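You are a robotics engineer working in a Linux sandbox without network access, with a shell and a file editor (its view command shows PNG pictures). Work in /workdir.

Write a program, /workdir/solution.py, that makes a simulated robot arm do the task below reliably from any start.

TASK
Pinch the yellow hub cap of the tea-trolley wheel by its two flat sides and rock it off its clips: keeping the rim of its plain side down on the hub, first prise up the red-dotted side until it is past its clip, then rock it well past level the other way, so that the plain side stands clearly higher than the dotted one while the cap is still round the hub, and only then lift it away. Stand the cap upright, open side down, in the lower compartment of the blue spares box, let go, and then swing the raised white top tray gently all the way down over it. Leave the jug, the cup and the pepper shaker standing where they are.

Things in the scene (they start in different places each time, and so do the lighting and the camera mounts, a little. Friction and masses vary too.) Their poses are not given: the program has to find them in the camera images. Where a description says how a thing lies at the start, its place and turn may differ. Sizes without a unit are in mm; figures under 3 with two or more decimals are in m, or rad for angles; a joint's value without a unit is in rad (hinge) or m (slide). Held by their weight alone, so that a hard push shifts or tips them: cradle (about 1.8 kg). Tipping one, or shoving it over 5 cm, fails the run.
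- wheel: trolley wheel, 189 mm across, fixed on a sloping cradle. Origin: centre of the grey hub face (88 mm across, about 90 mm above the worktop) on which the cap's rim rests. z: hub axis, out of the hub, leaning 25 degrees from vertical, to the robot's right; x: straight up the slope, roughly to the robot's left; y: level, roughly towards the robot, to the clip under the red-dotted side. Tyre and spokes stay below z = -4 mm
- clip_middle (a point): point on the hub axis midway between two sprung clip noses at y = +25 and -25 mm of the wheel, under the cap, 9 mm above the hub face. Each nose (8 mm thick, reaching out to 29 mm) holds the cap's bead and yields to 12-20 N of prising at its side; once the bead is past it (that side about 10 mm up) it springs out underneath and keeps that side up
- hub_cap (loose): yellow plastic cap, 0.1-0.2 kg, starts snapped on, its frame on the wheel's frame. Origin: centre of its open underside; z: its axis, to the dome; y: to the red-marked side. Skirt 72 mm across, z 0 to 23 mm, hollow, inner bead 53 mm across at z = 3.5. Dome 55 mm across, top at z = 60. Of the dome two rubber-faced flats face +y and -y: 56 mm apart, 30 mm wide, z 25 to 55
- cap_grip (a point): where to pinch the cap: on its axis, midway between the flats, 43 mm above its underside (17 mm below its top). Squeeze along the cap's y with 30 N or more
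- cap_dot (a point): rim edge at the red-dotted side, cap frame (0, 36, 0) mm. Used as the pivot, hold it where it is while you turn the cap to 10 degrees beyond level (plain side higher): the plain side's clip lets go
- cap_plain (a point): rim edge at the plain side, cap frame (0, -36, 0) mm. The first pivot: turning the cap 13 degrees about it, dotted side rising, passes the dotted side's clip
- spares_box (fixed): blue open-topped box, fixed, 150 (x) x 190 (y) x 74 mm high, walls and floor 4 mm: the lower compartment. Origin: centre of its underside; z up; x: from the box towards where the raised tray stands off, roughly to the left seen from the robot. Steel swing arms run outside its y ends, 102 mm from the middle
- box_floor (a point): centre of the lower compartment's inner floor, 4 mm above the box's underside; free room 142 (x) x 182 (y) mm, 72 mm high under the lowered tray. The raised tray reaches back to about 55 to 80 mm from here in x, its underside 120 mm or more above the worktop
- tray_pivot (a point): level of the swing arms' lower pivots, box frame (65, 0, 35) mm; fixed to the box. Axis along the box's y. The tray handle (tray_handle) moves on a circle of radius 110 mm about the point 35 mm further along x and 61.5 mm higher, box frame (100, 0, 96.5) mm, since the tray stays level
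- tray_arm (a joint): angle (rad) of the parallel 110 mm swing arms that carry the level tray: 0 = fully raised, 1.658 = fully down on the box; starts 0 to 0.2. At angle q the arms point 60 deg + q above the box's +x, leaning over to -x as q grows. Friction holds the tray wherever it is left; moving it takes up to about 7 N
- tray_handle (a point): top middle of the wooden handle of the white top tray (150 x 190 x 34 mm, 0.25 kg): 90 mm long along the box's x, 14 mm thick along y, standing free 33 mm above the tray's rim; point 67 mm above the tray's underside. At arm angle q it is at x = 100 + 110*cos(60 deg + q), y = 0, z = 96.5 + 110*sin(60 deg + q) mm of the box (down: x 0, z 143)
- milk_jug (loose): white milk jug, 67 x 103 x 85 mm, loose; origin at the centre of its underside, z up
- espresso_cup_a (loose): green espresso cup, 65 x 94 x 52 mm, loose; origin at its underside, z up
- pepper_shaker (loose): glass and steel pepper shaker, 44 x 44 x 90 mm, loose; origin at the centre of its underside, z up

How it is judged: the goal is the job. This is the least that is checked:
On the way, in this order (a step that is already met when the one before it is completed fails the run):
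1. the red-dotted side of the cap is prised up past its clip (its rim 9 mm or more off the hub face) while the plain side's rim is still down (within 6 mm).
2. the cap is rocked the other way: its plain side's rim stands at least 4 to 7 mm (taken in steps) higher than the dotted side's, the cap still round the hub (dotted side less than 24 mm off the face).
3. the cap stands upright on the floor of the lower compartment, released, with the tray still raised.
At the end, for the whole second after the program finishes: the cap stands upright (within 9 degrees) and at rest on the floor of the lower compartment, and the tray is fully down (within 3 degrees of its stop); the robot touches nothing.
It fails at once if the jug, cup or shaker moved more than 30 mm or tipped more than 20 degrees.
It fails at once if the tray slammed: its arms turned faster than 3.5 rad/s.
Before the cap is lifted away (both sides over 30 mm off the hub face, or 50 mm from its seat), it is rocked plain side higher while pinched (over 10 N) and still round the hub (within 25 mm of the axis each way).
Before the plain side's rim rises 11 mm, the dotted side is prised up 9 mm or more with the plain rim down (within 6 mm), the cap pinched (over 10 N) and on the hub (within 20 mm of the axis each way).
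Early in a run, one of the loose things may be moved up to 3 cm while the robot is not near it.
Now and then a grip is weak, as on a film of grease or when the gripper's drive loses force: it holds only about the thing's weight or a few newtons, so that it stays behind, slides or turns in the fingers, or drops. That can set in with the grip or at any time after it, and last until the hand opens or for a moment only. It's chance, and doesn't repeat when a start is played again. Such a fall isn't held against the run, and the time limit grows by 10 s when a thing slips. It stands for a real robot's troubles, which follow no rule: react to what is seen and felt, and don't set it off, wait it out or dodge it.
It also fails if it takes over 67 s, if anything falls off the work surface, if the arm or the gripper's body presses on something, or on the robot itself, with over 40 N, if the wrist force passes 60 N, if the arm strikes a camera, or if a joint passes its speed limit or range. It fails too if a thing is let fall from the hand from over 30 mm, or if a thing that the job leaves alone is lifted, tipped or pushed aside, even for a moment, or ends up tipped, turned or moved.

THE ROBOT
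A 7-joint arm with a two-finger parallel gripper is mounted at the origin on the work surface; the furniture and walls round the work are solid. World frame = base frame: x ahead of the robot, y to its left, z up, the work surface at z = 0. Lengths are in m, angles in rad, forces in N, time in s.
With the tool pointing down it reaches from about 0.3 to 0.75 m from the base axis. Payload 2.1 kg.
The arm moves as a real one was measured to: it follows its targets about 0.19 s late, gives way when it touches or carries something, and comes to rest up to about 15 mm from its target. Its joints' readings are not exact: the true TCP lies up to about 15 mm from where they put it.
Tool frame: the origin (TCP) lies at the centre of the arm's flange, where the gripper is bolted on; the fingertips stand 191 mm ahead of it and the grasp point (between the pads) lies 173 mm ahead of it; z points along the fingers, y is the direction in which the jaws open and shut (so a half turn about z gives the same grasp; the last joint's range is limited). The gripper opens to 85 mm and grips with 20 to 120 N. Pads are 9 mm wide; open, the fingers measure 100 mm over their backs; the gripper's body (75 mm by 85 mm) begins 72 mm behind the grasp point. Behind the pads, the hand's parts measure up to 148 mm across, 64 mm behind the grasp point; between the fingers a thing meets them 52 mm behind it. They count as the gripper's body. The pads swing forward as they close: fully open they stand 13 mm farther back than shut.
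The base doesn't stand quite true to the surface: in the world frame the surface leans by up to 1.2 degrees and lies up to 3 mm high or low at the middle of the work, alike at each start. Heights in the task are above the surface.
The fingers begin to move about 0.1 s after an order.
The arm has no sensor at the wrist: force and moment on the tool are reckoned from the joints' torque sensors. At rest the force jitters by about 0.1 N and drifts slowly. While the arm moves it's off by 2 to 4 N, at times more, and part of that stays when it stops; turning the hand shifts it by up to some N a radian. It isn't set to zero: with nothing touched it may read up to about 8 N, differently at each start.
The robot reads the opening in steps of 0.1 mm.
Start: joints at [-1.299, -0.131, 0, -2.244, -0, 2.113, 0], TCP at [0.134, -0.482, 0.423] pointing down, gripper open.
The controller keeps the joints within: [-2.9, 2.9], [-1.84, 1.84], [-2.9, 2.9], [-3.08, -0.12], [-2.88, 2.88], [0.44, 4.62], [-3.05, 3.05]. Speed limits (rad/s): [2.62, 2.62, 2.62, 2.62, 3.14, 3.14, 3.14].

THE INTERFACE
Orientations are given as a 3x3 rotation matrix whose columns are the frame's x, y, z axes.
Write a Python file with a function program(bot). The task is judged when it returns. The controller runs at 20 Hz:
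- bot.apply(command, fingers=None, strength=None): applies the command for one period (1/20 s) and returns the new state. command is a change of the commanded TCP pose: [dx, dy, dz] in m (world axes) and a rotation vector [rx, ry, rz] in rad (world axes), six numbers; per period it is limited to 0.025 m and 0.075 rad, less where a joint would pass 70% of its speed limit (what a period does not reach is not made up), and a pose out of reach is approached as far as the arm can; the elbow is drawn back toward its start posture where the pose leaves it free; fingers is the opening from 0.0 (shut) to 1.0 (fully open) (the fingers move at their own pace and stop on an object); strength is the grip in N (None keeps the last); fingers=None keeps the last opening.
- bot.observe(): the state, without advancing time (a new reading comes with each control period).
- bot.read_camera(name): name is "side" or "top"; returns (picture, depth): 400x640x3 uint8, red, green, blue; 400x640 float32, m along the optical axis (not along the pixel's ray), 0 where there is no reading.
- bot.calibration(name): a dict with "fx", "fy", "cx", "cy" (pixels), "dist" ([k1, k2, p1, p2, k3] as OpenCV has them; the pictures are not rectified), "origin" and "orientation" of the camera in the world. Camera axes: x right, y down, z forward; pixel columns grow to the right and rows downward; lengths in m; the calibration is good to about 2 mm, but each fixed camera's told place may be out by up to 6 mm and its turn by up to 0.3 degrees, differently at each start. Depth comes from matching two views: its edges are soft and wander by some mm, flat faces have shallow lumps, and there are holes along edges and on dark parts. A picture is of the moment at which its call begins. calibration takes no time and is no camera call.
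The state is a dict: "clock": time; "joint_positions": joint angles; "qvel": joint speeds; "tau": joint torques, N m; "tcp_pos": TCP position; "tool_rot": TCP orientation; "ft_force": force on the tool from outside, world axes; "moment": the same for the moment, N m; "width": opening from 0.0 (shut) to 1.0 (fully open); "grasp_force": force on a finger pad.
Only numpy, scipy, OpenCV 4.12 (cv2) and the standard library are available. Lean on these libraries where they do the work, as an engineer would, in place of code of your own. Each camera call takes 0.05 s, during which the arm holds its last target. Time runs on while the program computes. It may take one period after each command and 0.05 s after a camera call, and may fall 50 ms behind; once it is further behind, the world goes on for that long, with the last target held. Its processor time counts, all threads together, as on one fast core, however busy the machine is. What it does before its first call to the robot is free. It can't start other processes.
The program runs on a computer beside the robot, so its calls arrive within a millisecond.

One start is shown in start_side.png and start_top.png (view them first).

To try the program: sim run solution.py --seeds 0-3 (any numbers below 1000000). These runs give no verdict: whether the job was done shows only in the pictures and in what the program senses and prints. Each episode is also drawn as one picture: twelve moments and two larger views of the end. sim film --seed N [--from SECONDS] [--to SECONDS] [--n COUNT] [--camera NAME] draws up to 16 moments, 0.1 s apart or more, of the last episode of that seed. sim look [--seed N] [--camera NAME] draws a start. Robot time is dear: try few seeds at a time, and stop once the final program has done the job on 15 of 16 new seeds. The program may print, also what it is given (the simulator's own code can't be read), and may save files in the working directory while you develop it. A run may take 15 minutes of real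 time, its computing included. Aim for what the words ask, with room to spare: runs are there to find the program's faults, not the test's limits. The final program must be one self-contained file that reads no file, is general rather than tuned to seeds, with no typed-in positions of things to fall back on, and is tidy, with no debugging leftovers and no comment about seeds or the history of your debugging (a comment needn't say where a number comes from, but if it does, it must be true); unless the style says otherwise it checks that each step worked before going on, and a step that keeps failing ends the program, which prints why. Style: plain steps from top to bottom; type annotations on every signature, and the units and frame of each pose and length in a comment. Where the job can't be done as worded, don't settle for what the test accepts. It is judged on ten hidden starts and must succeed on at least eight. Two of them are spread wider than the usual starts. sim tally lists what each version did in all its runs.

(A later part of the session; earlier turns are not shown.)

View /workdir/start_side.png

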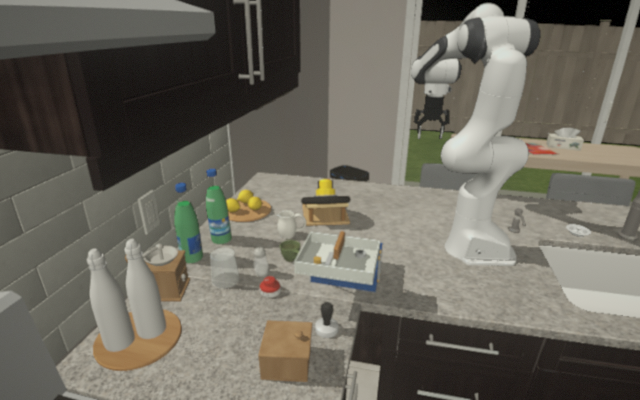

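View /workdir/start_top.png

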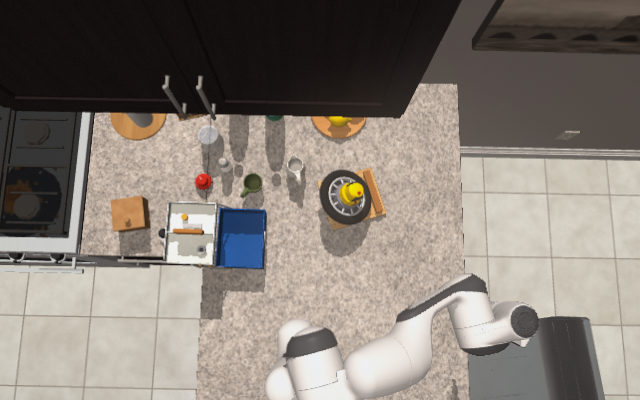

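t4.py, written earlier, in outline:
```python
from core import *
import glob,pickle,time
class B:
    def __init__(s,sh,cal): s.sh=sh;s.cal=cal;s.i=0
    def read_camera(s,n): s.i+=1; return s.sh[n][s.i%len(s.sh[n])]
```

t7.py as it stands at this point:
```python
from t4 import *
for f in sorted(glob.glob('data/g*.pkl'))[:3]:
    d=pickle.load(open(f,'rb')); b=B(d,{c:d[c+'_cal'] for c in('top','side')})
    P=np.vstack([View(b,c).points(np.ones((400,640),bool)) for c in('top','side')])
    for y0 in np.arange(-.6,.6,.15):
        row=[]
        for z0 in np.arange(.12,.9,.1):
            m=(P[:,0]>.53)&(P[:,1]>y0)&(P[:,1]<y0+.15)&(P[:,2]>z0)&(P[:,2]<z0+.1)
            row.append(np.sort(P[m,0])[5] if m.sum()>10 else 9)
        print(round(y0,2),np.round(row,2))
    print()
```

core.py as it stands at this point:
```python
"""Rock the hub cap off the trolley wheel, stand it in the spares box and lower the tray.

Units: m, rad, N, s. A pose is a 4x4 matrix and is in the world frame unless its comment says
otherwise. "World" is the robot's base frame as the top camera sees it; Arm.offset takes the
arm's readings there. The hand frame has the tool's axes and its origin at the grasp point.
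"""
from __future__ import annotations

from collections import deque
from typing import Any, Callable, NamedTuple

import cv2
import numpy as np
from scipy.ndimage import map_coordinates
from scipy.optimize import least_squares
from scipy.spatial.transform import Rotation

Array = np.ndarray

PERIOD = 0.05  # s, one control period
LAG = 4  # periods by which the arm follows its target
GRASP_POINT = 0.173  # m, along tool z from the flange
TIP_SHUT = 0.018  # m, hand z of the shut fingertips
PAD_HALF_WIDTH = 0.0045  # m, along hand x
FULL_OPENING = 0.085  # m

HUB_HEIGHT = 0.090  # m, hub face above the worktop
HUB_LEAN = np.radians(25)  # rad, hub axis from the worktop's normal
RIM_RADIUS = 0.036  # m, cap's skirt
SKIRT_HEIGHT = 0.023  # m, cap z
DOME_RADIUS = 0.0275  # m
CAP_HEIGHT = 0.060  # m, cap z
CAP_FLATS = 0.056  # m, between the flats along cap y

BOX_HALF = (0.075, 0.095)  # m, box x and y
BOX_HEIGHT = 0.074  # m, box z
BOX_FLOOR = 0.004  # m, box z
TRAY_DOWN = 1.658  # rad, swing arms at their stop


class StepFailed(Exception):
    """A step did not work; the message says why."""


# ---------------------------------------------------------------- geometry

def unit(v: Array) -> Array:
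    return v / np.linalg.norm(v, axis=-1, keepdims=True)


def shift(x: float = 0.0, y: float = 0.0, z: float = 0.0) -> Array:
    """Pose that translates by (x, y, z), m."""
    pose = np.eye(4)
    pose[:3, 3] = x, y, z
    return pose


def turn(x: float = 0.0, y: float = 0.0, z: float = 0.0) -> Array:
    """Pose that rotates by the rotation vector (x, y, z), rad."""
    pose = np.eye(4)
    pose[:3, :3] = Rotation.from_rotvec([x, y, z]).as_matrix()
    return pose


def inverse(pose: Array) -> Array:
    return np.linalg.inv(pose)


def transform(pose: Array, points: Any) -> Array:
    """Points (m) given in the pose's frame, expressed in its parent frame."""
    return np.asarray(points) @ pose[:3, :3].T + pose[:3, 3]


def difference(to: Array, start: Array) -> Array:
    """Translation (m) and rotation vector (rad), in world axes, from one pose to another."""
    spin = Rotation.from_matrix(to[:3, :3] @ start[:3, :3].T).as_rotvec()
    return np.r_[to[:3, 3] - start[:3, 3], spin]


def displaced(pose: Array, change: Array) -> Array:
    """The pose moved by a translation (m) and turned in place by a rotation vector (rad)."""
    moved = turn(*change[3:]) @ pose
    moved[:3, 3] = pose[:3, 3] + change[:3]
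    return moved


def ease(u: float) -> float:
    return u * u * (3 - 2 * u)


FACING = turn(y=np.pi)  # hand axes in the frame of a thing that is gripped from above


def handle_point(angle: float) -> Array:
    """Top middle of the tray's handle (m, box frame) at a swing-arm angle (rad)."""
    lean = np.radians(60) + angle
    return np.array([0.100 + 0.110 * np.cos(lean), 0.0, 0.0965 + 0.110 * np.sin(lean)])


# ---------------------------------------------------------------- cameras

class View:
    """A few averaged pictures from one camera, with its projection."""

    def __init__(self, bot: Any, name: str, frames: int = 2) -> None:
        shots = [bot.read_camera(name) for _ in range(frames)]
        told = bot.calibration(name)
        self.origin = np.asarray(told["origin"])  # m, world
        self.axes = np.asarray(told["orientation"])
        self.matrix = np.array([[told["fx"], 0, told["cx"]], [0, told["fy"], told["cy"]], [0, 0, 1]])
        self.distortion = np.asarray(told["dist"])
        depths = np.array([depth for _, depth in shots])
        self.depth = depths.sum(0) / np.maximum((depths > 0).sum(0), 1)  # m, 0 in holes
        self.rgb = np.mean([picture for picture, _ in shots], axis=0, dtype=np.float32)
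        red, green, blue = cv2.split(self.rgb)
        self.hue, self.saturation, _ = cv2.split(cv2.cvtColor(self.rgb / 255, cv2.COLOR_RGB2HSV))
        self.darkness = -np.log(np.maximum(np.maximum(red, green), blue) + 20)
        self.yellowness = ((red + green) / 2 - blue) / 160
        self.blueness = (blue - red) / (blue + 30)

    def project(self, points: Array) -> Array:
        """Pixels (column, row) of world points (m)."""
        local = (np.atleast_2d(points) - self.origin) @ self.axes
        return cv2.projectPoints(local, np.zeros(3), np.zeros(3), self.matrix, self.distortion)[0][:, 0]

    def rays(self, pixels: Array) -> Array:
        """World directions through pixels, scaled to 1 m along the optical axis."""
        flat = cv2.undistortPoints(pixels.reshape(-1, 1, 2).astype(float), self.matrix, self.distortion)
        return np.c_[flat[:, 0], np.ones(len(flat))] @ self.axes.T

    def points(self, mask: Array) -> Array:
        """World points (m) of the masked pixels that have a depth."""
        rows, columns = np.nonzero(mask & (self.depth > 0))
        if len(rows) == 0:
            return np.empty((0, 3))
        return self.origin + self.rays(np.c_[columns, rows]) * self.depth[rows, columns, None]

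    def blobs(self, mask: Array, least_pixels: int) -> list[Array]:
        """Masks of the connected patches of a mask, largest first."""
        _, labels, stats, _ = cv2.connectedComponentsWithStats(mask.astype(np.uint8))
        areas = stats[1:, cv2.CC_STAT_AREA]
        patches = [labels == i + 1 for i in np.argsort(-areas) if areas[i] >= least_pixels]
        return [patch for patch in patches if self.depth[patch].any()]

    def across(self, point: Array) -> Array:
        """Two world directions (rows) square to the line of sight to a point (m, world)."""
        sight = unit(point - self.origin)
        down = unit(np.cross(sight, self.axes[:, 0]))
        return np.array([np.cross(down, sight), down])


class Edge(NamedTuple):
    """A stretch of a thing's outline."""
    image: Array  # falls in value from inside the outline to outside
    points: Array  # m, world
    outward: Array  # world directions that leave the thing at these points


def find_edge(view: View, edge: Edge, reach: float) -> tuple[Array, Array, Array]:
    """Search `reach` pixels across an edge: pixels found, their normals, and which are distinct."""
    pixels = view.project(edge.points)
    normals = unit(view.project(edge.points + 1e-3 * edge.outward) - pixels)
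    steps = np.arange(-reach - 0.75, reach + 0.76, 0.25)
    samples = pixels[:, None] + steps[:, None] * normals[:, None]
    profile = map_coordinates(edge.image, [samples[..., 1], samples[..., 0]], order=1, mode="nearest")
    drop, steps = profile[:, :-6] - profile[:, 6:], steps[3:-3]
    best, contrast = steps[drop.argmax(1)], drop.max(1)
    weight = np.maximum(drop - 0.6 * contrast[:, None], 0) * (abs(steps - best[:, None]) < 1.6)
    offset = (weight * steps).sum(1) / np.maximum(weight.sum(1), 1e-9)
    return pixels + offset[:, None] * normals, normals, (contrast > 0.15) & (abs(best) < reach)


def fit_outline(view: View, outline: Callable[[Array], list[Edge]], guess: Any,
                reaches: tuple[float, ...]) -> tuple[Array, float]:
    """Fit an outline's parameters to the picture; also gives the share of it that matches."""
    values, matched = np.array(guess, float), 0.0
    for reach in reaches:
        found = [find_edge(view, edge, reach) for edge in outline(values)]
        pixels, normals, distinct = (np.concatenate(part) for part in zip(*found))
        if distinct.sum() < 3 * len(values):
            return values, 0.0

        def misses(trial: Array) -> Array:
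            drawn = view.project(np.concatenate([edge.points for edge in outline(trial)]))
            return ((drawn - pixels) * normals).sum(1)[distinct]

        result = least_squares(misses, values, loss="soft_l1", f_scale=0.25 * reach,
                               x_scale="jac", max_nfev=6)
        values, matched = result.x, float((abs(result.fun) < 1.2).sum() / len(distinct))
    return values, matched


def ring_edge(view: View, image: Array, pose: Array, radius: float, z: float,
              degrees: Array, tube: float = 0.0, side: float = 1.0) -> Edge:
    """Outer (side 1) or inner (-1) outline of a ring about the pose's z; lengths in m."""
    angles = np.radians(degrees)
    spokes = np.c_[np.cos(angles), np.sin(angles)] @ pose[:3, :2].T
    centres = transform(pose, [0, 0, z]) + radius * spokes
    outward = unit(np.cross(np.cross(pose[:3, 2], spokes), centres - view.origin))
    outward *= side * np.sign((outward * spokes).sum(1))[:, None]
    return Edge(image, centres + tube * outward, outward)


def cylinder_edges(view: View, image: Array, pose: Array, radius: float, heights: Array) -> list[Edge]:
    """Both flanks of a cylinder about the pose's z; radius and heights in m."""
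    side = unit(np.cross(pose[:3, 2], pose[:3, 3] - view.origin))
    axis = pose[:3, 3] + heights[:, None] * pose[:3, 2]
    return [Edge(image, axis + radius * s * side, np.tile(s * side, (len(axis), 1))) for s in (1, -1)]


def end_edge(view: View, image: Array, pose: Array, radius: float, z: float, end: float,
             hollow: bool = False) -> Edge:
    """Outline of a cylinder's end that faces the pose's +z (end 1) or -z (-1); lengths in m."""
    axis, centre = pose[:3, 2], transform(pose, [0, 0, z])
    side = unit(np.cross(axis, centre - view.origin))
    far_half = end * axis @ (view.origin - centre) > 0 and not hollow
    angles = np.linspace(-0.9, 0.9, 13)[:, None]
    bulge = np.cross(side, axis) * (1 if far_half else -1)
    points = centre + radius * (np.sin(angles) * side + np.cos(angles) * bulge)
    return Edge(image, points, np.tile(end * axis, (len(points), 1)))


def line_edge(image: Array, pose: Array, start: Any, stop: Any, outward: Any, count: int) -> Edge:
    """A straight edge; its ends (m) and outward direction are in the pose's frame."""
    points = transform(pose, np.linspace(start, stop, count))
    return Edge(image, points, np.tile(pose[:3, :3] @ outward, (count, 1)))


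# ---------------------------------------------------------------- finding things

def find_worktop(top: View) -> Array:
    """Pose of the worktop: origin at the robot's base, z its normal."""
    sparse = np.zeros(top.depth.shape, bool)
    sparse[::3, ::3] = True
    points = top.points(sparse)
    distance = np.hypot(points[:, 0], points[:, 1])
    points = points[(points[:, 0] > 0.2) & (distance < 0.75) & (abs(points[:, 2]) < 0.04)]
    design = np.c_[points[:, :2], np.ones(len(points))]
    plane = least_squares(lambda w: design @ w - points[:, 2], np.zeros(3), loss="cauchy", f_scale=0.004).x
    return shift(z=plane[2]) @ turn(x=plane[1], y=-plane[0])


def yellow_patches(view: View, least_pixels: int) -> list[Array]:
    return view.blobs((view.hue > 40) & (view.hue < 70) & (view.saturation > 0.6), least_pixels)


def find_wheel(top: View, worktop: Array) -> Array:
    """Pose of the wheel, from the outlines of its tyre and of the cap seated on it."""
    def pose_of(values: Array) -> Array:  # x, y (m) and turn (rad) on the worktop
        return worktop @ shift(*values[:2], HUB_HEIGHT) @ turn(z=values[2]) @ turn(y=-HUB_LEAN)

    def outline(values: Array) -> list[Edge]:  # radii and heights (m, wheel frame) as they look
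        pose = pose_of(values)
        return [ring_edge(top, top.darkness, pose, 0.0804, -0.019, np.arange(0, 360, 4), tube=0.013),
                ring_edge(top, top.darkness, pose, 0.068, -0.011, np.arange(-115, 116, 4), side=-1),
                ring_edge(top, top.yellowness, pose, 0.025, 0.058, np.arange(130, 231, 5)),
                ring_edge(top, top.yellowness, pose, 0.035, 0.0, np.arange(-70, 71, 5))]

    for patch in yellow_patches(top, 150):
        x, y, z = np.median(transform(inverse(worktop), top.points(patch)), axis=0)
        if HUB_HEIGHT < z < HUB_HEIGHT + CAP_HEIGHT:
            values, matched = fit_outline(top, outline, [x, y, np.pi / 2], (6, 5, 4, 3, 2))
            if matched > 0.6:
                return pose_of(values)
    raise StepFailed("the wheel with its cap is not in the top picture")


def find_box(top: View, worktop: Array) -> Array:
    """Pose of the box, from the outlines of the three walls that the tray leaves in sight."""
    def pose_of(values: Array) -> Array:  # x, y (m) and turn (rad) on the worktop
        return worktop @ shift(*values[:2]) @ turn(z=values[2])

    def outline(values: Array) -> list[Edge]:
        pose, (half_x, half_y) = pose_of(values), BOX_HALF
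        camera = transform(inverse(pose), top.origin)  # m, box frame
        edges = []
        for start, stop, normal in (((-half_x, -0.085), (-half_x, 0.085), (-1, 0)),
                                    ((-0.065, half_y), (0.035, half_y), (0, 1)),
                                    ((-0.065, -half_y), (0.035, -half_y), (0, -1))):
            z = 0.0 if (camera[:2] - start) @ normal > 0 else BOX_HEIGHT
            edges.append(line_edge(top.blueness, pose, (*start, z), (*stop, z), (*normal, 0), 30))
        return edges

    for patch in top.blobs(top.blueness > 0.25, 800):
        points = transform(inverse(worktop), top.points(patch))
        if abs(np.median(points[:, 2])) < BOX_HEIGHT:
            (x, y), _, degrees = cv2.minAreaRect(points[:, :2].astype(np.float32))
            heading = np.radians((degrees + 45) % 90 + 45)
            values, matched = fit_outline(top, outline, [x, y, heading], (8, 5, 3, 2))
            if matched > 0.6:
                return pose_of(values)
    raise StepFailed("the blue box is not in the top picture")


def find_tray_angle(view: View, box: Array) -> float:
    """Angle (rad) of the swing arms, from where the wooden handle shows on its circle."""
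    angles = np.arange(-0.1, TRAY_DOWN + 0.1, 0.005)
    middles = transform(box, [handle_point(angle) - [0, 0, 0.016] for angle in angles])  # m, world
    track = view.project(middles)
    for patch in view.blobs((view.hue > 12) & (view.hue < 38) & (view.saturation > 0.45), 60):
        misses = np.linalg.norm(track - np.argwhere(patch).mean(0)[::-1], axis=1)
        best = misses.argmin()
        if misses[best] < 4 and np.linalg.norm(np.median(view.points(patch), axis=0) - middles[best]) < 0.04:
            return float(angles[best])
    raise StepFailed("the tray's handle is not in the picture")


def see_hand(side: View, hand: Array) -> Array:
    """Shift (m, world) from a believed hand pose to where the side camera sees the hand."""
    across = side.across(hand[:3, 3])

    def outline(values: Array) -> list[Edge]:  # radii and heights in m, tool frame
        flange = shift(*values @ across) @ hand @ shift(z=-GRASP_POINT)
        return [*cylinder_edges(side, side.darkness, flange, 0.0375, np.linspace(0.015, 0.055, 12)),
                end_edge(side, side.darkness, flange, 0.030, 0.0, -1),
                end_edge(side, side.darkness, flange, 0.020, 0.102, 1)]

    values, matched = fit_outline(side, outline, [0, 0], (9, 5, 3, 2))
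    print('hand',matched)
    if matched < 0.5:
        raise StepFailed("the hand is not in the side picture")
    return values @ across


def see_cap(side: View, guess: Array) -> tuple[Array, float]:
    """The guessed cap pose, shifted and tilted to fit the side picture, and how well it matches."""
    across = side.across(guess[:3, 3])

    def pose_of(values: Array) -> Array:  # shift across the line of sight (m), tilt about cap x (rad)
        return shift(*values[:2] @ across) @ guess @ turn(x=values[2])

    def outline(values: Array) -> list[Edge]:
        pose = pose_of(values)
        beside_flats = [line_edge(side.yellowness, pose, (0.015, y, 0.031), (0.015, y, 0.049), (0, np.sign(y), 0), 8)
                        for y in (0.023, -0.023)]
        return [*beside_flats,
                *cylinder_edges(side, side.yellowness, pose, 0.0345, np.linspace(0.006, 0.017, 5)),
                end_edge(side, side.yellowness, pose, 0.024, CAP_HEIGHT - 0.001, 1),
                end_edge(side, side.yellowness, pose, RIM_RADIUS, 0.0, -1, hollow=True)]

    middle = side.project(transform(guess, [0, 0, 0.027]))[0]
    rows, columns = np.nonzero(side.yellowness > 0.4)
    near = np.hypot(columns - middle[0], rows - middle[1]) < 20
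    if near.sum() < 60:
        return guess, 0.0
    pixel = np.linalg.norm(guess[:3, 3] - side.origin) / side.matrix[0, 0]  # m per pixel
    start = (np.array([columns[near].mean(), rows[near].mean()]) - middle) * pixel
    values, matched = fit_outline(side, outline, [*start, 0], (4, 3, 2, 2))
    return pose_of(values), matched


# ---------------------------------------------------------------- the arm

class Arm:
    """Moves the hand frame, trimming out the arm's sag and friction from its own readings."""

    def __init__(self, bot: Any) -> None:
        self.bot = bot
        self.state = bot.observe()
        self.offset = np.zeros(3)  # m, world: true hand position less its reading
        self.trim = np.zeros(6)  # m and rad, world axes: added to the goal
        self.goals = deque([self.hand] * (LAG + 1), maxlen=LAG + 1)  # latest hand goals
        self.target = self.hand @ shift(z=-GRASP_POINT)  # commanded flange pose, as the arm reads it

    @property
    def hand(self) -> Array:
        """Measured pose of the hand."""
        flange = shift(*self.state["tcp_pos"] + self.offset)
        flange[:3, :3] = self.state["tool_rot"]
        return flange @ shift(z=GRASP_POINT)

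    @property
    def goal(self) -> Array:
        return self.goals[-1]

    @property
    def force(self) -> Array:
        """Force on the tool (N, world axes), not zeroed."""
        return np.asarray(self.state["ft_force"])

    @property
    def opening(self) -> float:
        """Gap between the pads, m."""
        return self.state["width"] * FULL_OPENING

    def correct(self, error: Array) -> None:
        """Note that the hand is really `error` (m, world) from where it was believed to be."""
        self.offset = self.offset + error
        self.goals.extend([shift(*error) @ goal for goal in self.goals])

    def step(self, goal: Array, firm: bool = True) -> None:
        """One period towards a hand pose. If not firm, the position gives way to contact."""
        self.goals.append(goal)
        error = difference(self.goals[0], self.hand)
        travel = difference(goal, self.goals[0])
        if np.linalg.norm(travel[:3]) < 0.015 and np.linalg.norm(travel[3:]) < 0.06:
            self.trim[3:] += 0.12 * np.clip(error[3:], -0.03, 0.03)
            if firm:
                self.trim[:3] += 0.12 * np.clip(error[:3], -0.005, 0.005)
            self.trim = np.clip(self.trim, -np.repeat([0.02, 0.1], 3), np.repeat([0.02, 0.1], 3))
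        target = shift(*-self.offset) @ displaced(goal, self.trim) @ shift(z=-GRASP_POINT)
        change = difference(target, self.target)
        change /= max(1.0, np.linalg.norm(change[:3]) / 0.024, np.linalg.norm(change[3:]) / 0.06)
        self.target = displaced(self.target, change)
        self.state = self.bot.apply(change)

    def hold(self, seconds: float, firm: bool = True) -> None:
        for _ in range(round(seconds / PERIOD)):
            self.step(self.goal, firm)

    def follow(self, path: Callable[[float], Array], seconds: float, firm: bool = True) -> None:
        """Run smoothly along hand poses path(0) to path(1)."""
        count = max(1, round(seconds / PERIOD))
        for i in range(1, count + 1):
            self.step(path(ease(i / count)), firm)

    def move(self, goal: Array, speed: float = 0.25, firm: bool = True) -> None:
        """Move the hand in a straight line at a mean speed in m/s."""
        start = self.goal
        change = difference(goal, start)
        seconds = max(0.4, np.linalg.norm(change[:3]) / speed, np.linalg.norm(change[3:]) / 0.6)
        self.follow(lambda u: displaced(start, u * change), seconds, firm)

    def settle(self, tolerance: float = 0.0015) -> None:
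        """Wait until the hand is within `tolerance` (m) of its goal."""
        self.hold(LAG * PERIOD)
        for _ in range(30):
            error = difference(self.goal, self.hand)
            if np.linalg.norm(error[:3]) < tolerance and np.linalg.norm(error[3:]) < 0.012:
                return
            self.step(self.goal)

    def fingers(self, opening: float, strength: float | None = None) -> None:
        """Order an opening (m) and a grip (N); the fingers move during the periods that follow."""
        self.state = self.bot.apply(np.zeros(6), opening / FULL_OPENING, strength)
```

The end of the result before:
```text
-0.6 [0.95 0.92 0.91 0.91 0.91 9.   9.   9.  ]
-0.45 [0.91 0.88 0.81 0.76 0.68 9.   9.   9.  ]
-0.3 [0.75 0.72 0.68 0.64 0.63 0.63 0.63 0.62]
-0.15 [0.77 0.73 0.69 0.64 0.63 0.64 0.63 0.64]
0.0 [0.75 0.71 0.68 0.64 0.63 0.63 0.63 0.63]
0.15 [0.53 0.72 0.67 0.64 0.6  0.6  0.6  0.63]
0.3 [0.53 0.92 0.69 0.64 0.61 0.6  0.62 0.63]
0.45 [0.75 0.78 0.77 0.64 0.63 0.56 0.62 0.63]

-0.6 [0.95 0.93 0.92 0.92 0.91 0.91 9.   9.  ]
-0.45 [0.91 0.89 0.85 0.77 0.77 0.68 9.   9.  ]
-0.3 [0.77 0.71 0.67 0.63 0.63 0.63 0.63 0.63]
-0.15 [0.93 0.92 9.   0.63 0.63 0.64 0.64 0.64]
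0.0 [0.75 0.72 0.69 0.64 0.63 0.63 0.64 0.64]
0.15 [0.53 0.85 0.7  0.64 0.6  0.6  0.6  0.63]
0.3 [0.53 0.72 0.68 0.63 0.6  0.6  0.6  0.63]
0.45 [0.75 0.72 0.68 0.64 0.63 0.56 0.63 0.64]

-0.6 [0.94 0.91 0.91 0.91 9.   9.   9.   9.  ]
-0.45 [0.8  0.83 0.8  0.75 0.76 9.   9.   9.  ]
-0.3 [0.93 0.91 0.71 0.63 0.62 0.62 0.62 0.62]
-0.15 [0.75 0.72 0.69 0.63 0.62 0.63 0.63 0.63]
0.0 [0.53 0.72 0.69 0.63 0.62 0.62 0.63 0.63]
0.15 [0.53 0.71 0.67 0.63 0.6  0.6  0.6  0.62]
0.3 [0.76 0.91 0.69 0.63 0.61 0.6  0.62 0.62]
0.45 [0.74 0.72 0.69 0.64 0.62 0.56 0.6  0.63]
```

```bash
cd /workdir; cat > t7.py <<'E'
from t4 import *
im=np.full((800,1600,3),255,np.uint8)
def put(P,col):
    for (a,b,o,sg) in ((0,2,0,.1),(1,2,800,.6)):
        u=np.int32((P[:,a]+sg)*800)+o; v=np.int32(790-P[:,b]*800); k=(u>=o)&(u<o+800)&(v>=0)&(v<800); im[v[k],u[k]]=col
def clean(v):
    D=v.depth; return (cv2.dilate(D,np.ones((3,3)))-cv2.erode(D,np.ones((3,3)))<.06)
for f in sorted(glob.glob('data/g*.pkl'))[:6]:
    d=pickle.load(open(f,'rb')); b=B(d,{c:d[c+'_cal'] for c in('top','side')})
    for c,col in (('top',(255,0,0)),('side',(0,0,255))):
        v=View(b,c); P=v.points(clean(v)); put(P[(P[:,0]>.55)&(P[:,0]<.85)&(P[:,1]<.4)&(P[:,1]>-.6)],col)
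d=pickle.load(open('data/r_174879.pkl','rb'))
for n,t,r in d['pics']:
    if 15<t<16:
        v=View(B({n:[r]},d['cal']),n,1); P=v.points(clean(v)); put(P[(P[:,0]<.62)&(P[:,0]>0)&(P[:,1]<-.1)&(P[:,1]>-.6)],(0,160,0))
for k in range(0,1600,80): cv2.line(im,(k,0),(k,800),(200,200,200)); cv2.line(im,(0,790-k),(1600,790-k),(200,200,200))
cv2.imwrite('z.png',im)
E
python3 t7.py
```

View /workdir/z.png

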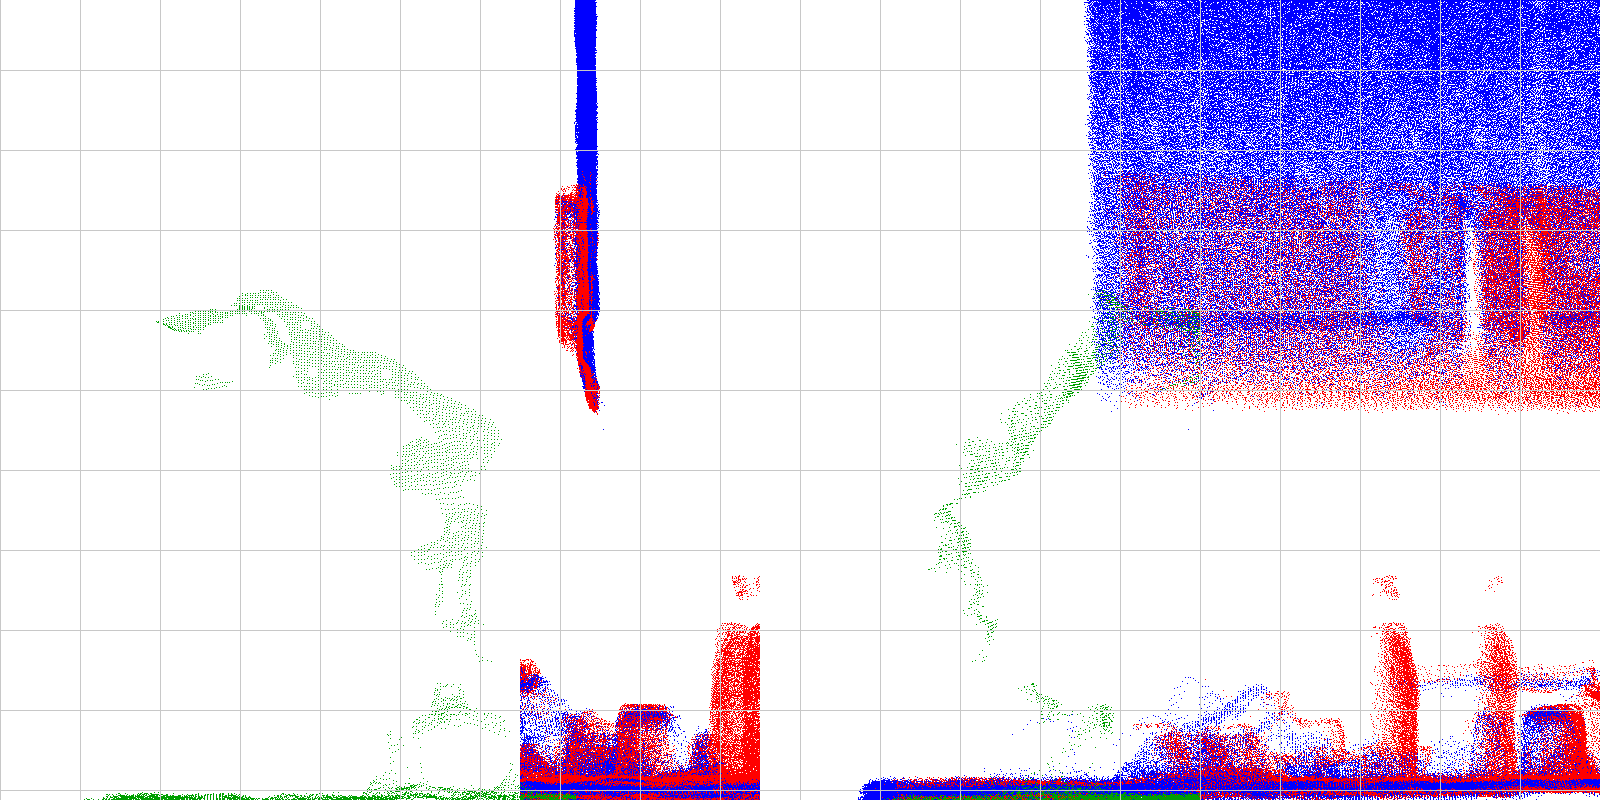

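```bash
cd /workdir; python3 - <<'E'
s=open('core.py').read()
s=s.replace("    print('hand',matched)\n","")
a=s.index("# ---------------------------------------------------------------- the arm")
s=s[:a]
s=s.replace('''class StepFailed(Exception):
    """A step did not work; the message says why."""
''','''CAP_GRIP = 0.043  # m, cap z of the pinch
CAP_SQUEEZE = 80.0  # N
HANDLE_SQUEEZE = 60.0  # N
PRISE_TILT = np.radians(14)  # rad about wheel x, dotted side up
ROCK_TILT = np.radians(-12)  # rad about wheel x, plain side up
TRIES = 4


class StepFailed(Exception):
    """A step did not work; the message says why."""


class Slipped(StepFailed):
    """The thing in the fingers is no longer held as it was; a new grip may mend that."""
''').replace("stop\n\n\nCAP_GRIP","stop\n\nCAP_GRIP").replace("LAG = 4","LAG = 5").replace("TIP_SHUT = 0.018  # m, hand z of the shut fingertips\n","")
open('core.py','w').write(s)
E
cat > job.py <<'E'
def find_standing_cap(top: View, floor: Array) -> Array | None:
    """Pose of the cap if it stands upright at the level of the floor pose's xy plane."""
    def outline(values: Array) -> list[Edge]:  # x, y (m) on the floor
        pose = floor @ shift(*values)
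        return [ring_edge(top, top.yellowness, pose, 0.035, SKIRT_HEIGHT / 2, np.arange(0, 360, 10))]

    red = (abs(top.hue - 180) > 150) & (top.saturation > 0.5)
    for patch in yellow_patches(top, 150):
        middle = np.median(transform(inverse(floor), top.points(patch)), axis=0)  # m, floor frame
        values, matched = fit_outline(top, outline, middle[:2], (6, 4, 2))
        dots = transform(inverse(floor @ shift(*values)), top.points(red))  # m, from the cap's base
        dots = dots[(np.hypot(dots[:, 0], dots[:, 1]) < 0.023) & (abs(dots[:, 2] - CAP_HEIGHT) < 0.015)]
        if matched > 0.7 and len(dots) >= 3:
            x, y, _ = dots.mean(0)
            return floor @ shift(*values) @ turn(z=np.arctan2(-x, y))
    return None


# ---------------------------------------------------------------- the arm

class Arm:
    """Moves the hand frame, trimming out the arm's sag and friction from its own readings."""

    def __init__(self, bot: Any) -> None:
        self.bot = bot
        self.state = bot.observe()
        self.offset = np.zeros(3)  # m, world: true hand position less its reading
        self.trim = np.zeros(6)  # m and rad, world axes: added to the goal
        self.goals = deque([self.hand] * (LAG + 1), maxlen=LAG + 1)  # latest hand goals
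        self.target = self.hand @ shift(z=-GRASP_POINT)  # commanded flange pose, as the arm reads it
        self.least_opening = -np.inf  # m; while something is held, less than this is a slip
        self.least_squeeze = -np.inf  # N; likewise

    @property
    def hand(self) -> Array:
        """Measured pose of the hand."""
        flange = shift(*self.state["tcp_pos"] + self.offset)
        flange[:3, :3] = self.state["tool_rot"]
        return flange @ shift(z=GRASP_POINT)

    @property
    def goal(self) -> Array:
        return self.goals[-1]

    @property
    def force(self) -> Array:
        """Force on the tool (N, world axes), not zeroed."""
        return np.asarray(self.state["ft_force"])

    @property
    def opening(self) -> float:
        """Gap between the pads, m."""
        return self.state["width"] * FULL_OPENING

    def correct(self, error: Array) -> None:
        """Note that the hand is really `error` (m, world) from where it was believed to be."""
        self.offset = self.offset + error
        self.goals.extend([shift(*error) @ goal for goal in self.goals])

    def step(self, goal: Array, firm: bool = True) -> None:
        """One period towards a hand pose. If not firm, the position gives way to contact."""
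        self.goals.append(goal)
        error, travel = difference(self.goals[0], self.hand), difference(goal, self.goals[0])
        if np.linalg.norm(travel[:3]) < 0.012 and np.linalg.norm(travel[3:]) < 0.07:
            self.trim[3:] = np.clip(self.trim[3:] + 0.12 * np.clip(error[3:], -0.03, 0.03), -0.1, 0.1)
            if firm:
                self.trim[:3] = np.clip(self.trim[:3] + 0.12 * np.clip(error[:3], -0.005, 0.005), -0.02, 0.02)
        target = shift(*-self.offset) @ displaced(goal, self.trim) @ shift(z=-GRASP_POINT)
        change = difference(target, self.target)
        change /= max(1.0, np.linalg.norm(change[:3]) / 0.024, np.linalg.norm(change[3:]) / 0.06)
        self.target = displaced(self.target, change)
        self.state = self.bot.apply(change)
        if self.opening < self.least_opening:
            raise Slipped("the fingers closed on nothing")
        if self.state["grasp_force"] < self.least_squeeze:
            raise Slipped(f"the grip fell to {self.state['grasp_force']:.0f} N")

    def hold(self, seconds: float, firm: bool = True) -> None:
        for _ in range(round(seconds / PERIOD)):
            self.step(self.goal, firm)

    def follow(self, path: Callable[[float], Array], seconds: float, firm: bool = True) -> None:
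        """Run smoothly along the hand poses path(0) to path(1)."""
        count = max(1, round(seconds / PERIOD))
        for i in range(1, count + 1):
            self.step(path(ease(i / count)), firm)

    def move(self, goal: Array, speed: float, firm: bool = True) -> None:
        """Move the hand in a straight line at a mean speed in m/s."""
        start = self.goal
        change = difference(goal, start)
        seconds = max(0.35, np.linalg.norm(change[:3]) / speed, np.linalg.norm(change[3:]) / 0.6)
        self.follow(lambda u: displaced(start, u * change), seconds, firm)

    def settle(self, tolerance: float) -> None:
        """Wait, 1.5 s at most, until the hand is within `tolerance` (m) of its goal."""
        self.hold(LAG * PERIOD)
        for _ in range(25):
            error = difference(self.goal, self.hand)
            if np.linalg.norm(error[:3]) < tolerance and np.linalg.norm(error[3:]) < 0.015:
                return
            self.step(self.goal)

    def feel(self, direction: Array, reach: float, push: float = 0.0) -> Array:
        """Creep along a world direction, `reach` (m) at most, until something stops the hand
        with at least `push` (N); ease off, and give the hand's pose at the touch."""
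        start, trim, unloaded = self.goal, self.trim.copy(), self.force
        advance: list[float] = []  # m along the direction
        for distance in np.arange(0, reach, 0.025 * PERIOD):
            self.step(shift(*distance * direction) @ start)
            advance.append((self.hand - start)[:3, 3] @ direction)
            stalled = len(advance) > 14 and advance[-1] - advance[-6] < 0.0005
            if stalled and (push == 0 or (unloaded - self.force) @ direction > push):
                touch = self.hand
                self.trim = trim
                self.goals.extend([shift(*advance[-1] * direction) @ start] * (LAG + 1))
                return touch
        raise StepFailed("the hand felt nothing where it should have")

    def fingers(self, opening: float, squeeze: float | None = None) -> None:
        """Order an opening (m) and a grip (N); the fingers move in the periods that follow."""
        self.least_opening = self.least_squeeze = -np.inf
        self.state = self.bot.apply(np.zeros(6), opening / FULL_OPENING, squeeze)

    def release(self, opening: float) -> None:
        """Open the fingers to a gap (m) and wait for them."""
        self.fingers(opening)
        self.hold(0.45, firm=False)

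    def pinch(self, thickness: float, squeeze: float) -> None:
        """Grip a thing of known thickness (m) with a force (N), and watch the grip from then on."""
        self.fingers(0.0, squeeze)
        self.hold(0.4 + max(self.opening - thickness, 0) / 0.15, firm=False)
        if abs(self.opening - thickness) > 0.007:
            raise Slipped(f"the fingers stopped {self.opening * 1000:.0f} mm apart")
        self.least_opening, self.least_squeeze = thickness - 0.008, 0.6 * squeeze


# ---------------------------------------------------------------- the job

class Scene(NamedTuple):
    worktop: Array  # pose
    wheel: Array  # pose
    seat: Array  # pose of the seated cap as the side camera sees it
    box: Array  # pose


def cap_range(side: View, cap: Array) -> float:
    """Depth (m) of the middle of a cap in the side picture."""
    column, row = side.project(transform(cap, [0, 0, 0.025]))[0].round().astype(int)
    return float(np.median(side.depth[row - 4:row + 5, column - 4:column + 5]))


def survey_and_approach(bot: Any, arm: Arm) -> tuple[Scene, View]:
    """Find the things and bring the hand over the cap; also gives the side view from there."""
    clear = arm.goal
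    for _ in range(TRIES):
        top, before = View(bot, "top"), View(bot, "side")
        worktop = find_worktop(top)
        wheel, box = find_wheel(top, worktop), find_box(top, worktop)
        first_seat, _ = see_cap(before, wheel)
        arm.move(wheel @ shift(0.03, 0, 0.11) @ FACING, 0.25)
        arm.settle(0.006)
        side = View(bot, "side")
        seat, matched = see_cap(side, wheel)
        moved = np.linalg.norm((seat - first_seat)[:3, 3]) + abs(cap_range(side, seat) - cap_range(before, seat))
        print('DBG moved',moved,matched)
        if matched > 0.6 and moved < 0.01:
            return Scene(worktop, wheel, seat, box), side
        arm.move(clear, 0.25)
        arm.hold(0.3)
    raise StepFailed("the side camera does not see the cap staying in one place")


def register_hand(arm: Arm, scene: Scene, side: View) -> None:
    """Take out the error between the arm's readings and the cameras: across the side camera's
    line of sight from its picture, and along it by touching the dome with the shut fingers."""
    wheel = scene.wheel
    arm.correct(see_hand(side, arm.hand) - (scene.seat - wheel)[:3, 3])
    print('DBG vis',arm.offset@wheel[:3,:3]*1e3)
    arm.fingers(0.0, 20.0)
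    arm.move(wheel @ shift(0.056, 0, 0.095) @ FACING, 0.1)
    arm.move(wheel @ shift(0.056, 0, 0.062) @ FACING, 0.06)
    arm.settle(0.005)
    touch = inverse(wheel) @ arm.feel(-wheel[:3, 0], 0.07)  # wheel frame
    sight = wheel[:3, 3] - side.origin
    arm.correct((DOME_RADIUS + PAD_HALF_WIDTH - touch[0, 3]) * sight / (sight @ wheel[:3, 0]))
    print('DBG touch',touch[:3,3]*1e3,arm.offset*1e3)
    arm.move(wheel @ shift(0.042, 0, 0.066) @ FACING, 0.1)
    arm.move(wheel @ shift(0.040, 0, 0.095) @ FACING, 0.1)
    arm.fingers(FULL_OPENING)
    arm.move(wheel @ shift(0, 0, 0.09) @ FACING, 0.07)


def look_at_cap(bot: Any, scene: Scene, expected: Array) -> Array:
    """Pose of the cap on or over the hub. Both poses are in the wheel frame."""
    side = View(bot, "side", 1)
    seen, matched = see_cap(side, scene.seat @ expected)
    if matched < 0.6:
        raise Slipped("the cap is not seen where it should be")
    cap = inverse(scene.seat) @ seen
    sight = transform(inverse(scene.seat), side.origin)  # m, wheel frame
    return shift(*sight * (expected[0, 3] - cap[0, 3]) / sight[0]) @ cap


def rim_heights(cap: Array) -> Array:
    """Heights (m) of the dotted and the plain rim over the hub face; cap pose in the wheel frame."""
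    return transform(cap, [[0, RIM_RADIUS, 0], [0, -RIM_RADIUS, 0]])[:, 2]


def check_held_cap(bot: Any, arm: Arm, scene: Scene, held: Array) -> Array:
    """Check that the cap has gone with the hand (`held`: hand pose in the cap frame), and give
    its rim heights (m)."""
    felt = inverse(scene.wheel) @ arm.hand @ inverse(held)  # wheel frame
    seen = look_at_cap(bot, scene, felt)
    slip = difference(seen, felt)
    print('DBG %.1f felt'%arm.state['clock'],rim_heights(felt)*1e3,felt[:2,3]*1e3,'seen',rim_heights(seen)*1e3,'slip',slip[:3]*1e3,np.degrees(slip[3]).round(1))
    if abs(slip[2]) > 0.0045 or abs(slip[3]) > np.radians(6):
        raise Slipped("the cap has shifted in the fingers")
    return rim_heights(shift(z=slip[2]) @ felt)


def grip_cap(arm: Arm, cap: Array) -> Array:
    """Pinch the cap, which has the given pose, by its flats; gives the hand pose in the cap frame."""
    arm.move(cap @ shift(z=CAP_GRIP) @ FACING, 0.05)
    arm.settle(0.002)
    arm.pinch(CAP_FLATS, CAP_SQUEEZE)
    held = inverse(cap) @ arm.hand
    held[1, 3] = 0.0  # the fingers centre the cap
    return held


def tilt_cap(arm: Arm, wheel: Array, held: Array, rim_y: float, rim_height: float, tilt: float) -> None:
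    """Turn the held cap to a tilt (rad about wheel x) about its rim point at cap y = rim_y (m),
    aiming that point at a height (m, wheel z). The arm gives way, so aiming low presses lightly."""
    start = inverse(wheel) @ arm.goal @ inverse(held)  # wheel frame
    start_tilt = difference(start, np.eye(4))[3]
    x, y, z = transform(start, [0, rim_y, 0])

    def path(u: float) -> Array:
        pivot = shift(x, y, z + (rim_height - z) * min(1.0, 5 * u))
        return wheel @ pivot @ turn(x=start_tilt + u * (tilt - start_tilt)) @ shift(y=-rim_y) @ held

    arm.follow(path, 0.7 + abs(tilt - start_tilt) / np.radians(10), firm=False)
    arm.hold(0.4, firm=False)


def take_cap_off(bot: Any, arm: Arm, scene: Scene) -> Array:
    """Prise, rock and lift the cap, gripping anew if it slips; gives the hand pose in the cap frame."""
    wheel = scene.wheel
    cap, prised = np.eye(4), False  # cap pose in the wheel frame
    for _ in range(TRIES):
        rocked = None  # hand pose at the end of the rock
        try:
            held = grip_cap(arm, wheel @ cap)

            if not prised or rim_heights(cap)[0] < 0.006:
                tilt_cap(arm, wheel, held, -RIM_RADIUS, -0.008, PRISE_TILT)
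                dotted, plain = check_held_cap(bot, arm, scene, held)
                if dotted < 0.012 or plain > 0.004:
                    raise Slipped("the dotted side did not come up with the plain side down")
                prised = True

            tilt_cap(arm, wheel, held, RIM_RADIUS, 0.011, ROCK_TILT)
            dotted, plain = check_held_cap(bot, arm, scene, held)
            if plain - dotted < 0.010 or dotted > 0.021:
                raise Slipped("the plain side did not come up over the dotted one")

            rocked = arm.goal
            arm.move(shift(*0.018 * wheel[:3, 2]) @ rocked, 0.04)
            arm.hold(0.25)
            check_held_cap(bot, arm, scene, held)
            return held
        except Slipped as slip:
            print(f"Gripping the cap anew: {slip}.")
            arm.least_opening = arm.least_squeeze = -np.inf
            if rocked is not None:
                arm.move(rocked, 0.04)
                arm.hold(0.2)
            arm.release(FULL_OPENING)
            cap = look_at_cap(bot, scene, shift(z=0.006))
            print('DBG cap',rim_heights(cap)*1e3,cap[:3,3]*1e3)
    raise StepFailed("the cap keeps slipping on the hub")


def set_cap_in_box(arm: Arm, scene: Scene, held: Array, away: Array) -> None:
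    """Lift the cap along a world direction, carry it over, stand it on the box's floor and let go."""
    arm.least_squeeze = -np.inf  # in the air there is nowhere to take a new grip
    spot = scene.box @ shift(-0.008, 0, BOX_FLOOR)  # a little clear of the raised tray
    arm.move(shift(*away) @ arm.goal, 0.1)
    arm.move(spot @ shift(z=0.135) @ held, 0.22)
    arm.move(spot @ shift(z=0.022) @ held, 0.12)
    arm.hold(0.2)
    touch = arm.feel(-spot[:3, 2], 0.065)
    height = (inverse(spot) @ touch @ inverse(held))[2, 3]  # m
    print('DBG floor',(inverse(spot) @ touch @ inverse(held))[:3, 3]*1e3)
    if height > 0.02:
        raise StepFailed("the cap came to rest above the box's floor")
    arm.release(FULL_OPENING)


def look_into_box(bot: Any, arm: Arm, box: Array) -> View:
    """Raise the hand, take it out of the top camera's way and look."""
    rise = 0.255 - transform(inverse(box), arm.goal[:3, 3])[2]  # m
    arm.move(shift(*max(rise, 0.0) * box[:3, 2]) @ arm.goal, 0.22)
    arm.move(box @ shift(0.2, 0.04, 0.255) @ FACING, 0.22)
    arm.hold(0.25)
    return View(bot, "top")


def stow_cap(bot: Any, arm: Arm, scene: Scene, held: Array) -> View:
    """Get the held cap standing in the box, picking it up again if it falls; gives the last top view."""
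    away = 0.035 * scene.wheel[:3, 2]  # m, world
    for _ in range(TRIES):
        try:
            set_cap_in_box(arm, scene, held, away)
        except Slipped as slip:
            print(f"The cap fell: {slip}.")
            arm.fingers(FULL_OPENING)
        top = look_into_box(bot, arm, scene.box)
        cap = find_standing_cap(top, scene.box @ shift(z=BOX_FLOOR))
        if cap is None:
            raise StepFailed("the cap is not seen standing upright")
        print('DBG stands',(inverse(scene.box)@cap)[:3,3]*1e3, np.degrees(difference(cap,scene.box)[5]))
        if np.all(abs(transform(inverse(scene.box), cap[:3, 3])[:2]) < BOX_HALF):
            return top
        raise StepFailed("TODO")
    raise StepFailed("the cap keeps falling")


def lower_tray(bot: Any, arm: Arm, box: Array, top: View) -> None:
    """Swing the tray down by its handle until it is felt and seen to be at its stop."""
    def grip_pose(angle: float) -> Array:  # fingertips 22 mm down the handle
        return box @ shift(*handle_point(angle)) @ shift(z=-0.004) @ FACING

    angle = find_tray_angle(top, box)
    for _ in range(TRIES):
        arm.fingers(0.06)
        arm.move(box @ shift(handle_point(angle)[0], 0, 0.25) @ FACING, 0.2)
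        arm.move(grip_pose(angle), 0.08)
        arm.settle(0.004)
        pressed = False
        try:
            arm.pinch(0.014, HANDLE_SQUEEZE)
            swing = max(TRAY_DOWN - 0.1 - angle, 0.0)  # rad
            arm.follow(lambda u: grip_pose(angle + u * swing), 0.5 + swing / 0.5, firm=False)
            arm.hold(0.2, firm=False)
            t=arm.feel(unit(grip_pose(TRAY_DOWN)[:3, 3] - grip_pose(TRAY_DOWN - 0.1)[:3, 3]), 0.06, push=7.0)
            print('DBG tray',(inverse(box)@t)[:3,3]*1e3)
            arm.hold(0.3, firm=False)
            pressed = True
        except StepFailed as failure:
            print(f"Gripping the handle anew: {failure}.")
        arm.release(0.06)
        angle = find_tray_angle(look_into_box(bot, arm, box), box)
        print('DBG angle',angle)
        if pressed and angle > TRAY_DOWN - 0.1:
            return
    raise StepFailed("the tray does not stay down")


def program(bot: Any) -> None:
    np.set_printoptions(precision=1,suppress=True) # DBG
    arm = Arm(bot)
    try:
        scene, side = survey_and_approach(bot, arm)
        bot.extra=scene._asdict() # DBG
        register_hand(arm, scene, side)
        held = take_cap_off(bot, arm, scene)
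        top = stow_cap(bot, arm, scene, held)
        lower_tray(bot, arm, scene.box, top)
    except StepFailed as failure:
        print(f"Stopped: {failure}.")
    else:
        print("Done: the cap stands in the box and the tray is down.")
E
python3 - <<'E'
s=open('wrap.py').read()
s=s.replace("    name=","""    L=[l[0] for l in p.log]; w=[round(s['clock'],1) for s in L if 3<s['grasp_force']<45 and s['width']>.1 and not(s['width']<.2 and s['grasp_force']>40)]
    if len(w)>3: print('weak',w[0],w[-1],len(w))
    name=""")
open('wrap.py','w').write(s)
E
cat core.py job.py wrap.py > dev.py; sim run dev.py --seeds 0-3
```

```text
seed 0: ran (35.97 s, 0.32 s of it while the program computed)
  peaks (forces smoothed over 0.04 s; joint_speed as a share of its limit): {'wrist_N': 19.67, 'joint_speed': 0.32}
  printed:
    DBG moved 0.0006925070312667001 1.0
    DBG vis [ 0.5 -2.9 -5.4]
    DBG touch [21.   4.4 59.8] [ 1.9 13.   0.1]
    DBG 12.7 felt [16.7 -0.9] [0.6 1.5] seen [14.5 -1.3] slip [ 0.  -2.4 -1.3] -1.6
    DBG 16.4 felt [ 9.3 24.3] [-4.6  2. ] seen [ 7.6 23.2] slip [ 0.  -2.2 -1.4] -0.5
    DBG 17.2 felt [23.7 40. ] [-2.1 -1. ] seen [20.7 37.9] slip [ 0.  -2.4 -2.5] -0.8
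    DBG floor [ 0.1 -1.5  3. ]
    DBG stands [-16.3   0.6   4. ] -3.4750517069000546
    DBG tray [ -6.   -1.5 139.1]
    DBG angle 1.6850000000000014
    Done: the cap stands in the box and the tray is down.
    data/r_174879.pkl
seed 1: ran (36.83 s, 0.28 s of it while the program computed)
  peaks (forces smoothed over 0.04 s; joint_speed as a share of its limit): {'wrist_N': 18.77, 'joint_speed': 0.51}
  printed:
    DBG moved 0.0012401996080242906 1.0
    DBG vis [  0.1   1.  -13.1]
    DBG touch [15.8 -3.6 61.5] [-5.5 19.5 -4.4]
    Gripping the cap anew: the grip fell to 5 N.
    DBG cap [0.1 0.3] [0.  0.3 0.2]
    DBG 14.7 felt [17.2 -0.5] [ 1.2 -2.8] seen [17.7 -0.3] slip [0.  2.2 0.3] 0.3
    DBG 18.4 felt [ 3.4 18.4] [-0.2  0.4] seen [ 4.1 19.1] slip [0.  2.4 0.7] 0.0
    DBG 19.2 felt [22.2 38.9] [-3.3 -1.8] seen [23.9 40. ] slip [0.  2.9 1.4] 0.5
    DBG floor [-0.  -3.   3.4]
    DBG stands [-12.1   2.9   4. ] 7.75618427327679
    DBG tray [-10.1  -4.2 141.8]
    DBG angle 1.6950000000000016
    Done: the cap stands in the box and the tray is down.
    weak 10.3 28.0 7
    data/r_174696.pkl
seed 2: ran (35.49 s, 0.24 s of it while the program computed)
  peaks (forces smoothed over 0.04 s; joint_speed as a share of its limit): {'wrist_N': 25.15, 'joint_speed': 0.33}
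  printed:
    DBG moved 0.0005991906641242147 1.0
    DBG vis [ 1.2 -4.6 -4.7]
    DBG touch [17.7  1.2 61.2] [ 3.  15.7  2.9]
    DBG 13.2 felt [16.7 -1. ] [1.  0.5] seen [14.5 -1.8] slip [ 0.  -3.4 -1.5] -1.2
    DBG 16.9 felt [ 9.9 25. ] [ 0.6 -1.1] seen [ 7.4 24.6] slip [ 0.  -4.8 -1.4] -1.8
    DBG 17.7 felt [24.3 41.1] [-2.6 -4.2] seen [22.9 40.5] slip [ 0. -6. -1.] -0.7
    DBG floor [ 0.2 -2.8  2.7]
    DBG stands [-14.8   0.7   4. ] -3.2088608692684484
    DBG tray [-10.6  -1.9 142.4]
    DBG angle 1.6800000000000015
    Done: the cap stands in the box and the tray is down.
    data/r_160709.pkl
seed 3: ran (35.63 s, 0.28 s of it while the program computed)
  peaks (forces smoothed over 0.04 s; joint_speed as a share of its limit): {'wrist_N': 19.26, 'joint_speed': 0.35}
  printed:
    DBG moved 0.002287177503151434 0.9807692307692307
    DBG vis [-0.2  2.5  4.7]
    DBG touch [23.4  4.5 60.2] [-4.3  5.3  7.9]
    DBG 13.2 felt [17.  -0.6] [ 0.8 -0.2] seen [15.6 -1.3] slip [ 0.  -1.1 -1.1] -0.7
    DBG 17.0 felt [ 7.8 22.6] [-3.5  2.1] seen [ 7.4 23.5] slip [ 0.  -0.7  0.3] -1.0
    DBG 17.7 felt [24.5 41. ] [-3.  -1.4] seen [26.  43.2] slip [ 0.  -0.5  1.8] -0.6
    DBG floor [ 0.7 -4.4  3.5]
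    DBG stands [-14.    0.2   4. ] 4.163536879494637
    DBG tray [ -4.5  -2.9 140.4]
    DBG angle 1.6900000000000015
    Done: the cap stands in the box and the tray is down.
    data/r_176004.pkl
seed 0 drawn, picture: /workdir/pics/film_20_0.png
seed 1 drawn, picture: /workdir/pics/film_20_1.png
seed 2 drawn, picture: /workdir/pics/film_20_2.png
seed 3 drawn, picture: /workdir/pics/film_20_3.png
4 run
```

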